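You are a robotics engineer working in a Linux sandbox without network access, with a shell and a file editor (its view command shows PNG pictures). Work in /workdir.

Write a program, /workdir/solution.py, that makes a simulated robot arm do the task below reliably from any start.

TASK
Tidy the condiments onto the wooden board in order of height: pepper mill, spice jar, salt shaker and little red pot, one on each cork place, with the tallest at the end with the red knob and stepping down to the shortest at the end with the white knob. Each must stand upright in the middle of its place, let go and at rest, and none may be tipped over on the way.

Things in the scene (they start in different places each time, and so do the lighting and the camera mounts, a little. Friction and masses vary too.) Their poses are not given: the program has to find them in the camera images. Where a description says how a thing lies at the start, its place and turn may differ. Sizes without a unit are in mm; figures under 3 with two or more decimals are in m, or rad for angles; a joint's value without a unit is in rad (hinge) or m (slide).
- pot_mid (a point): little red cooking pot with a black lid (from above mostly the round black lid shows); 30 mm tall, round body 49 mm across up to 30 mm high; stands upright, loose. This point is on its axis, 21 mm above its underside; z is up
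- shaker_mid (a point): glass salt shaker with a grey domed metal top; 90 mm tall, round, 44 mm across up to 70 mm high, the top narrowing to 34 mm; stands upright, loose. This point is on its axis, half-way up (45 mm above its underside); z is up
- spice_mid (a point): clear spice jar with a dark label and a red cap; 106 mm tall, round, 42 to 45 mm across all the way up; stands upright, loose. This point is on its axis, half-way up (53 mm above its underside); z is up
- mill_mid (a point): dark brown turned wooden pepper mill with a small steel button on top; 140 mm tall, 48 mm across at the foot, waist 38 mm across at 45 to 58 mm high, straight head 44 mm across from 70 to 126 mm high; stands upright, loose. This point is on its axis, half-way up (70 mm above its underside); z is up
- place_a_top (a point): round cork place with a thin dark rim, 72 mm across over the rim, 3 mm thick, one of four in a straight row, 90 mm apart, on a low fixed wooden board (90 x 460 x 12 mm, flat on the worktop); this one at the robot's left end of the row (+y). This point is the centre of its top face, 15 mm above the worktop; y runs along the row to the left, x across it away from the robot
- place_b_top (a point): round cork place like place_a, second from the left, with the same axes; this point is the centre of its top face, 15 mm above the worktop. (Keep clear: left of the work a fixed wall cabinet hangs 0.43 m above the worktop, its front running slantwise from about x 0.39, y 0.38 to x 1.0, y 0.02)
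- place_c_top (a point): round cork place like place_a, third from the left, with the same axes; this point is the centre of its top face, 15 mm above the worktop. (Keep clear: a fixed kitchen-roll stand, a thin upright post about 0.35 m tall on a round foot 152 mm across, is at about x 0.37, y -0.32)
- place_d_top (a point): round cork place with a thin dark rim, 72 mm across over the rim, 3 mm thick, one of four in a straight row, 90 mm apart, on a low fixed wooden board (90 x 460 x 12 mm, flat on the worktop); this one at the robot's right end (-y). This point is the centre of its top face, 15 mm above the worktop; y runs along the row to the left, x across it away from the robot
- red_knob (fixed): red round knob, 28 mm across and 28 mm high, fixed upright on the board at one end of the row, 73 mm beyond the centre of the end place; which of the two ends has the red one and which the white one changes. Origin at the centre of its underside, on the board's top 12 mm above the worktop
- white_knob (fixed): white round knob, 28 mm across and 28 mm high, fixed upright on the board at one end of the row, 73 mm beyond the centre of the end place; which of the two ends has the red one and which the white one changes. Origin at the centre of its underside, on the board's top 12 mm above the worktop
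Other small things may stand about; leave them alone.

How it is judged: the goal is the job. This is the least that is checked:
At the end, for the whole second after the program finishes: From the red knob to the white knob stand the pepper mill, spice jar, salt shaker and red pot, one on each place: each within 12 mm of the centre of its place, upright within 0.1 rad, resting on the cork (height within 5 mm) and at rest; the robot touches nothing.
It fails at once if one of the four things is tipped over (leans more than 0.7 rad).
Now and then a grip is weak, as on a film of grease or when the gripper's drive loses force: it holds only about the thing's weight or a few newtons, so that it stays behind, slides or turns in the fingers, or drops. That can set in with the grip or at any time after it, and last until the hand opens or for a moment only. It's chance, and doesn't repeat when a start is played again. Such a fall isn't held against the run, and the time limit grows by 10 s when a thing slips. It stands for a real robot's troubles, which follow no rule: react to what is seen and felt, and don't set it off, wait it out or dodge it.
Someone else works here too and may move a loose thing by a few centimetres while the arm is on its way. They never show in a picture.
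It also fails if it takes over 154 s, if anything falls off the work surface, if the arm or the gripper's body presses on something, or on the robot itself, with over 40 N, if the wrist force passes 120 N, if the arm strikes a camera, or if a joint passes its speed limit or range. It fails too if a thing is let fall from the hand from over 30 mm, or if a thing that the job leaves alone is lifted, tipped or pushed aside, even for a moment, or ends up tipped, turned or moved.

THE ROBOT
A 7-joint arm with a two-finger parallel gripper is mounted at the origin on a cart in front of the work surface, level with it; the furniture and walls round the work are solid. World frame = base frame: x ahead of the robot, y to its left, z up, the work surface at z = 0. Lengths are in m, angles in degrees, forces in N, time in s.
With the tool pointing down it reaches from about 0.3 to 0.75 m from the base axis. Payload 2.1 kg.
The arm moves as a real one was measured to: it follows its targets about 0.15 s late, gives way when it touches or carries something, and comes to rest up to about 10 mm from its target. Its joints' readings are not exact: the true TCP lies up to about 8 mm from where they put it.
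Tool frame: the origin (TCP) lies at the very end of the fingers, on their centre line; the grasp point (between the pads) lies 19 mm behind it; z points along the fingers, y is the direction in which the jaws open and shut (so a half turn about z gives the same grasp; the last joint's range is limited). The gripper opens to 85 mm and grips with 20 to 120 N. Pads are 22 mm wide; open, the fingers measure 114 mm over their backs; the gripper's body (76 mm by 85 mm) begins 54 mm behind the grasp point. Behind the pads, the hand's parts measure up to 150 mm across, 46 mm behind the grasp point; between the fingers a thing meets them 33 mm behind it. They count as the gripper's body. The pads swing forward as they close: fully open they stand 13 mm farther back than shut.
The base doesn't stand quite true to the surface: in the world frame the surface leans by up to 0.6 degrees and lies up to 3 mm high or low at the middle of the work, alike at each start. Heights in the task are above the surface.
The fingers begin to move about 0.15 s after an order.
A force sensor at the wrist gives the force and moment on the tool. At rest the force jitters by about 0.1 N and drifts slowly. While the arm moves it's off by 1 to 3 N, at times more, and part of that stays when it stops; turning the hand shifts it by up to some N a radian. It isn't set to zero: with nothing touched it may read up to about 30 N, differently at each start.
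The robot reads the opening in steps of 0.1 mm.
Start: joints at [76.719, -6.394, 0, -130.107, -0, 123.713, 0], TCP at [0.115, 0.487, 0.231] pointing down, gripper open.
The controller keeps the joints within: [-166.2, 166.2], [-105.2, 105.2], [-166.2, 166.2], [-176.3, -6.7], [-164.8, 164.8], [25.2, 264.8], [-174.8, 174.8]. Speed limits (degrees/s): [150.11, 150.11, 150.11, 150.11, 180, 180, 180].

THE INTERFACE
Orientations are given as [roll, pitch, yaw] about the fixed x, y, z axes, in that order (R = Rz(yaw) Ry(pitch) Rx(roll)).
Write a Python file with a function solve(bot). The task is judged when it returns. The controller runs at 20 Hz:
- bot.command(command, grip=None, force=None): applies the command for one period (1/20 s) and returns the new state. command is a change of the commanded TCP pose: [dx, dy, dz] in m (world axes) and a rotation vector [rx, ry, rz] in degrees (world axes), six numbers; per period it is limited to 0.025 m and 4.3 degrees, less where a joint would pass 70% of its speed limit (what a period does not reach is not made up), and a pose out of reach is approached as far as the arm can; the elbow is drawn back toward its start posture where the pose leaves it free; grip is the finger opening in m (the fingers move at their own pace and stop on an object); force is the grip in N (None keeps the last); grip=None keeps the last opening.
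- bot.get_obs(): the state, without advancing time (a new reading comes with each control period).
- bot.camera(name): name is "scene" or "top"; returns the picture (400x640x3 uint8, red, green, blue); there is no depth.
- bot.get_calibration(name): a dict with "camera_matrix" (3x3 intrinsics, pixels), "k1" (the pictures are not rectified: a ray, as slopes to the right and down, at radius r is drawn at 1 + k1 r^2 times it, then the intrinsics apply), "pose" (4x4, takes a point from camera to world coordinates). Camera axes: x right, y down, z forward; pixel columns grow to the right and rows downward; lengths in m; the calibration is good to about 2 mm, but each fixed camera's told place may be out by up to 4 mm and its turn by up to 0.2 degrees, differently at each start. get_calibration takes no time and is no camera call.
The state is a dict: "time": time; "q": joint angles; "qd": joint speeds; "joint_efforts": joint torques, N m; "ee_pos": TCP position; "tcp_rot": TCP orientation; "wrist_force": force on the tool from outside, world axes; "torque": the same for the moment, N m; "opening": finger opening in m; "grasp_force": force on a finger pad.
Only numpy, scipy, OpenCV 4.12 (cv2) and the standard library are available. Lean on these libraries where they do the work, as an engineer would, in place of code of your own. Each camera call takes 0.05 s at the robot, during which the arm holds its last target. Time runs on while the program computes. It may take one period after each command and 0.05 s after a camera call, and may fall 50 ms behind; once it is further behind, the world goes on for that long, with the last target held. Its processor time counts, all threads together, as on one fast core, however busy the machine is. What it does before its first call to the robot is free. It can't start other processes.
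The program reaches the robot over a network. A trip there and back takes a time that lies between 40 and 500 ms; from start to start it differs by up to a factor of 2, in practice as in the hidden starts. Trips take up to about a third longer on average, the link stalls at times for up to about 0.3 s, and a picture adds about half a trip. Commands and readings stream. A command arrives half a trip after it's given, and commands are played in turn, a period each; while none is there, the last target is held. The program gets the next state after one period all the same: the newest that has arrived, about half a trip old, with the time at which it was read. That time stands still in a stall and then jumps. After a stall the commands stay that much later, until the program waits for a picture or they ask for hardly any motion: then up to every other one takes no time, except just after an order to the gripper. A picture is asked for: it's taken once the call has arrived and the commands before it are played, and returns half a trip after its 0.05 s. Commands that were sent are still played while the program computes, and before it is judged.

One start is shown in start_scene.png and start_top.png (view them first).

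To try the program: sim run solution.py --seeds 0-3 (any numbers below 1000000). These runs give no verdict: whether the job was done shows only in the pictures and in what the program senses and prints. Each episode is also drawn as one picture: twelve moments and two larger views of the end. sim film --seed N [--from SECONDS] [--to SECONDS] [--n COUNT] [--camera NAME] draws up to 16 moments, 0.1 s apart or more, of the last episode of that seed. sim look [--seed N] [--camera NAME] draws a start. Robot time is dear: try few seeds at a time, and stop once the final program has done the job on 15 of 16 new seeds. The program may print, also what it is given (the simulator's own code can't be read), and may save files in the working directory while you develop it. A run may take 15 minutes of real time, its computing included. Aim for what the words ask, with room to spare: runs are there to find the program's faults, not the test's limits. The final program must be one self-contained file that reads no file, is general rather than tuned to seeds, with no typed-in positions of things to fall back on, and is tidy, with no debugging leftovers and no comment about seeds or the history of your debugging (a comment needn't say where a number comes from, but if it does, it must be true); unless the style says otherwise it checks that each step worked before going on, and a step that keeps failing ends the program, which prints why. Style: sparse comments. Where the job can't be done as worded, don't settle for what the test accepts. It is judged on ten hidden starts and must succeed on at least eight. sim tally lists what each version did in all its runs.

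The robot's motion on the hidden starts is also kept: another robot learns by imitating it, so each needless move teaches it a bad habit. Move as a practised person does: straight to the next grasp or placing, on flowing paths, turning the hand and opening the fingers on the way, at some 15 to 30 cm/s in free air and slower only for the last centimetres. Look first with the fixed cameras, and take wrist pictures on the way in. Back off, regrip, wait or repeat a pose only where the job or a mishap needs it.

View /workdir/start_scene.png

View /workdir/start_top.png

```bash
cd /workdir; ls -la; sim --help; nproc; python3 -c "import numpy,scipy,cv2;print(numpy.__version__,scipy.__version__,cv2.__version__)"
```

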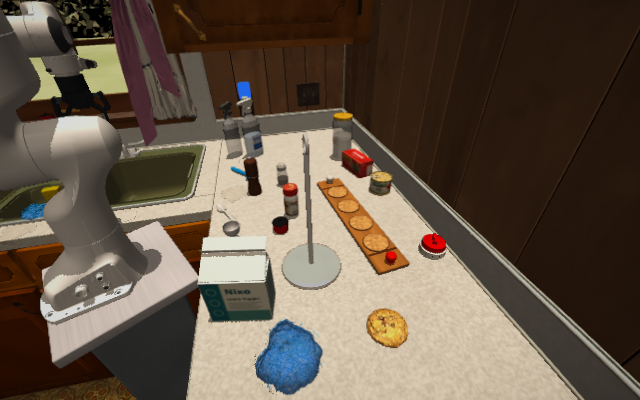

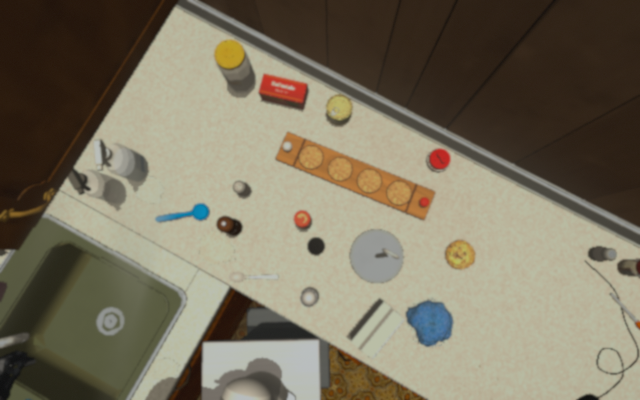

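```text
total 628
drwxr-xr-x  3 agent agent   4096 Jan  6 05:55 .
drwxr-xr-x 23 root  root    4096 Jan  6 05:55 ..
drwxr-xr-x  2 agent agent   4096 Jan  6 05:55 pics
-rw-r--r--  1 agent agent 333144 Jan  1  1970 start_scene.png
-rw-r--r--  1 agent agent 294093 Jan  1  1970 start_top.png
usage: sim [-h] {run,look,film,tally} ...

positional arguments:
  {run,look,film,tally}

options:
  -h, --help            show this help message and exit
4
2.3.5 1.16.1 4.12.0
```

```bash
cd /workdir; for c in run look film tally; do sim $c --help; done; ls pics; time sim look --seed 1; ls pics
```

```text
usage: sim run [-h] [--seeds SEEDS] [--film] program

positional arguments:
  program

options:
  -h, --help     show this help message and exit
  --seeds SEEDS
  --film
usage: sim look [-h] [--seed SEED] [--camera CAMERA]

options:
  -h, --help       show this help message and exit
  --seed SEED
  --camera CAMERA
usage: sim film [-h] [--seed SEED] [--from START] [--to STOP] [--n N]
                [--camera CAMERA]

options:
  -h, --help       show this help message and exit
  --seed SEED
  --from START
  --to STOP
  --n N
  --camera CAMERA
usage: sim tally [-h] [program]

positional arguments:
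  program

options:
  -h, --help  show this help message and exit
picture: /workdir/pics/look_1.png
look_1.png

real	0m9.057s
user	0m0.038s
sys	0m0.004s
```

View /workdir/pics/look_1.png

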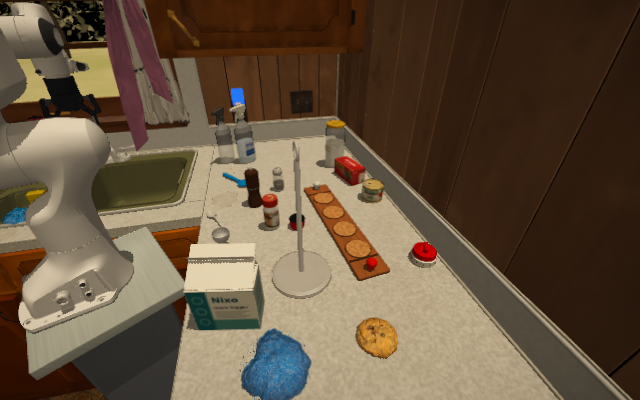

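```bash
cd /workdir; mkdir -p data; cat > cap.py <<'E'
import numpy as np, pickle, time, os
def solve(bot):
    d={}
    o=bot.get_obs(); print(o)
    for n in ("top","scene"):
        d[n]=bot.camera(n); d[n+"_cal"]=bot.get_calibration(n); print(bot.get_obs()["time"])
    d["top2"]=bot.camera("top"); d["scene2"]=bot.camera("scene")
    d["obs"]=o
    print(d["top_cal"],d["scene_cal"])
    f="/workdir/data/cap_%d.pkl"%time.time_ns()
    pickle.dump(d,open(f,"wb")); print(f)
E
time sim run cap.py --seeds 0-3; ls data pics
```

```text
seed 0: ran (2.14 s)
  peaks (forces smoothed over 0.04 s; joint_speed as a share of its limit): {'wrist_N': 0.04, 'joint_speed': 0.0}
  printed:
    {'time': 0.0, 'q': array([ 7.67176516e+01, -6.43989378e+00,  2.49080352e-03, -1.30164927e+02,
            5.27881437e-06,  1.23702863e+02,  2.64432801e-03]), 'qd': array([-0.1061993 , -0.03750591, -0.06630702, -0.015661  ,  0.05263651,
            0.14635455,  0.01216504]), 'joint_efforts': array([ 1.39821316e-01, -2.68694786e+01,  8.38073023e-02,  2.28862128e+01,
            6.59817959e-01,  2.41603935e+00, -1.19972592e-02]), 'ee_pos': array([0.11476482, 0.48625014, 0.23124169]), 'tcp_rot': array([1.79999724e+02, 2.21704253e-02, 7.67174793e+01]), 'wrist_force': array([  3.76388222,   7.31843508, -12.26375294]), 'torque': array([ 0.19390703, -0.23956726, -0.08548813]), 'grasp_force': 0.0, 'opening': 0.085386}
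    0.1583
    0.375
    {'camera_matrix': array([[486.30029779,   0.        , 324.7839594 ],
           [  0.        , 486.30029779, 192.60236499],
           [  0.        ,   0.        ,   1.        ]]), 'k1': 0.04461285799855637, 'pose': array([[ 0.00405133, -0.98863887,  0.15025569,  0.35603997],
           [-0.99999035, -0.00375002,  0.00228858, -0.17952788],
           [-0.00169912, -0.15026351, -0.98864452,  1.37518808],
           [ 0.        ,  0.        ,  0.        ,  1.        ]])} {'camera_matrix': array([[276.38880931,   0.        , 316.01120237],
           [  0.        , 276.38880931, 198.67973125],
           [  0.        ,   0.        ,   1.        ]]), 'k1': -0.0177835870842048, 'pose': array([[ 0.72145923, -0.38650303,  0.57455373,  0.04943737],
           [-0.69202779, -0.37323516,  0.61789404, -0.72125998],
           [-0.02437427, -0.84339251, -0.53674479,  0.52115875],
           [ 0.        ,  0.        ,  0.        ,  1.        ]])}
    /workdir/data/cap_1799214999848810344.pkl
seed 1: ran (1.93 s)
  peaks (forces smoothed over 0.04 s; joint_speed as a share of its limit): {'wrist_N': 0.04, 'joint_speed': 0.0}
  printed:
    {'time': 0.0, 'q': array([ 7.67193514e+01, -6.43833597e+00,  1.20245023e-04, -1.30166619e+02,
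            4.85458790e-04,  1.23707359e+02, -7.15502363e-04]), 'qd': array([-0.09230039, -0.00220764,  0.1150313 ,  0.06656429,  0.06456743,
            0.07420833,  0.03939554]), 'joint_efforts': array([ 1.42277096e-01, -2.68512053e+01,  9.25919601e-02,  2.29079652e+01,
            6.76095613e-01,  2.42305759e+00, -1.22833705e-02]), 'ee_pos': array([0.11476995, 0.4862558 , 0.23122162]), 'tcp_rot': array([-1.79999609e+02,  2.09240954e-02,  7.67199170e+01]), 'wrist_force': array([ 1.11311328, -6.91680617, -3.16075375]), 'torque': array([-0.07924244,  0.01094833, -0.06932254]), 'grasp_force': 0.0, 'opening': 0.085386}
    0.1167
    0.2833
    {'camera_matrix': array([[486.30029779,   0.        , 324.7839594 ],
           [  0.        , 486.30029779, 192.60236499],
           [  0.        ,   0.        ,   1.        ]]), 'k1': 0.04461285799855637, 'pose': array([[-0.01928534, -0.99187964,  0.12570938,  0.35830962],
           [-0.99981278,  0.01893401, -0.00398908, -0.19096194],
           [ 0.00157651, -0.12576278, -0.99205909,  1.37226251],
           [ 0.        ,  0.        ,  0.        ,  1.        ]])} {'camera_matrix': array([[276.38880931,   0.        , 316.01120237],
           [  0.        , 276.38880931, 198.67973125],
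           [  0.        ,   0.        ,   1.        ]]), 'k1': -0.0177835870842048, 'pose': array([[ 7.22562359e-01, -3.69127117e-01,  5.84507321e-01,
             6.47113458e-02],
           [-6.91305484e-01, -3.85078418e-01,  6.11401128e-01,
            -7.03477811e-01],
           [-6.03581707e-04, -8.45848558e-01, -5.33422770e-01,
             5.25918044e-01],
           [ 0.00000000e+00,  0.00000000e+00,  0.00000000e+00,
             1.00000000e+00]])}
    /workdir/data/cap_1799214997340819629.pkl
seed 2: ran (2.23 s)
  peaks (forces smoothed over 0.04 s; joint_speed as a share of its limit): {'wrist_N': 0.04, 'joint_speed': 0.0}
  printed:
    {'time': 0.0, 'q': array([ 7.67216394e+01, -6.43827779e+00,  1.21350437e-03, -1.30165086e+02,
           -1.36391119e-03,  1.23708723e+02,  4.17329994e-04]), 'qd': array([ 0.04809765,  0.03571505,  0.0693695 , -0.08495341,  0.05283416,
            0.02571085,  0.01001494]), 'joint_efforts': array([  0.13949166, -26.86797816,   0.06528102,  22.8860135 ,
             0.66482413,   2.41727954,  -0.03176276]), 'ee_pos': array([0.11475144, 0.48627861, 0.23123533]), 'tcp_rot': array([1.79998729e+02, 1.80850876e-02, 7.67231848e+01]), 'wrist_force': array([ -0.28066249,  -2.68512315, -10.50843466]), 'torque': array([ 0.07178655,  0.15675153, -0.04336185]), 'grasp_force': 0.0, 'opening': 0.085386}
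    0.1667
    0.4
    {'camera_matrix': array([[486.30029779,   0.        , 324.7839594 ],
           [  0.        , 486.30029779, 192.60236499],
           [  0.        ,   0.        ,   1.        ]]), 'k1': 0.04461285799855637, 'pose': array([[-0.02882358, -0.98895884,  0.14536031,  0.34264689],
           [-0.99952906,  0.03004743,  0.0062305 , -0.19763509],
           [-0.01052941, -0.14511227, -0.98935917,  1.3987645 ],
           [ 0.        ,  0.        ,  0.        ,  1.        ]])} {'camera_matrix': array([[276.38880931,   0.        , 316.01120237],
           [  0.        , 276.38880931, 198.67973125],
           [  0.        ,   0.        ,   1.        ]]), 'k1': -0.0177835870842048, 'pose': array([[ 0.72670056, -0.37000293,  0.5787954 ,  0.04534123],
           [-0.68692619, -0.39902435,  0.60738124, -0.72321315],
           [ 0.00622062, -0.83897401, -0.54413593,  0.5316985 ],
           [ 0.        ,  0.        ,  0.        ,  1.        ]])}
    /workdir/data/cap_1799214999776072731.pkl
seed 3: ran (2.1 s)
  peaks (forces smoothed over 0.04 s; joint_speed as a share of its limit): {'wrist_N': 0.04, 'joint_speed': 0.0}
  printed:
    {'time': 0.0, 'q': array([ 7.67199908e+01, -6.43858364e+00, -4.84271785e-04, -1.30165279e+02,
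            2.77324433e-03,  1.23706463e+02,  9.53333518e-04]), 'qd': array([-0.00151568,  0.05447375, -0.00634752, -0.06282343,  0.00678566,
           -0.05576974, -0.00237994]), 'joint_efforts': array([ 1.58043855e-01, -2.68601748e+01,  7.48213240e-02,  2.28693253e+01,
            6.64349060e-01,  2.42788584e+00, -8.46964757e-03]), 'ee_pos': array([0.11476372, 0.48626343, 0.23123301]), 'tcp_rot': array([-1.79997640e+02,  2.02318530e-02,  7.67170172e+01]), 'wrist_force': array([ 3.43607849, -0.04670957,  0.25663814]), 'torque': array([-0.00118561, -0.04859004, -0.03084147]), 'grasp_force': 0.0, 'opening': 0.085386}
    0.15
    0.3583
    {'camera_matrix': array([[486.30029779,   0.        , 324.7839594 ],
           [  0.        , 486.30029779, 192.60236499],
           [  0.        ,   0.        ,   1.        ]]), 'k1': 0.04461285799855637, 'pose': array([[-0.01244758, -0.99102444,  0.13310002,  0.35816138],
           [-0.99987821,  0.01358951,  0.00767449, -0.1981675 ],
           [-0.00941437, -0.13298828, -0.9910729 ,  1.39420699],
           [ 0.        ,  0.        ,  0.        ,  1.        ]])} {'camera_matrix': array([[276.38880931,   0.        , 316.01120237],
           [  0.        , 276.38880931, 198.67973125],
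           [  0.        ,   0.        ,   1.        ]]), 'k1': -0.0177835870842048, 'pose': array([[ 0.75080508, -0.33619851,  0.5685616 ,  0.05421497],
           [-0.66004971, -0.41448418,  0.62652792, -0.7120052 ],
           [ 0.02502204, -0.84567927, -0.53310456,  0.53592274],
           [ 0.        ,  0.        ,  0.        ,  1.        ]])}
    /workdir/data/cap_1799215000103580829.pkl
4 run
data:
cap_1799214997340819629.pkl
cap_1799214999776072731.pkl
cap_1799214999848810344.pkl
cap_1799215000103580829.pkl

pics:
look_1.png

real	0m11.956s
user	0m0.035s
sys	0m0.010s
```

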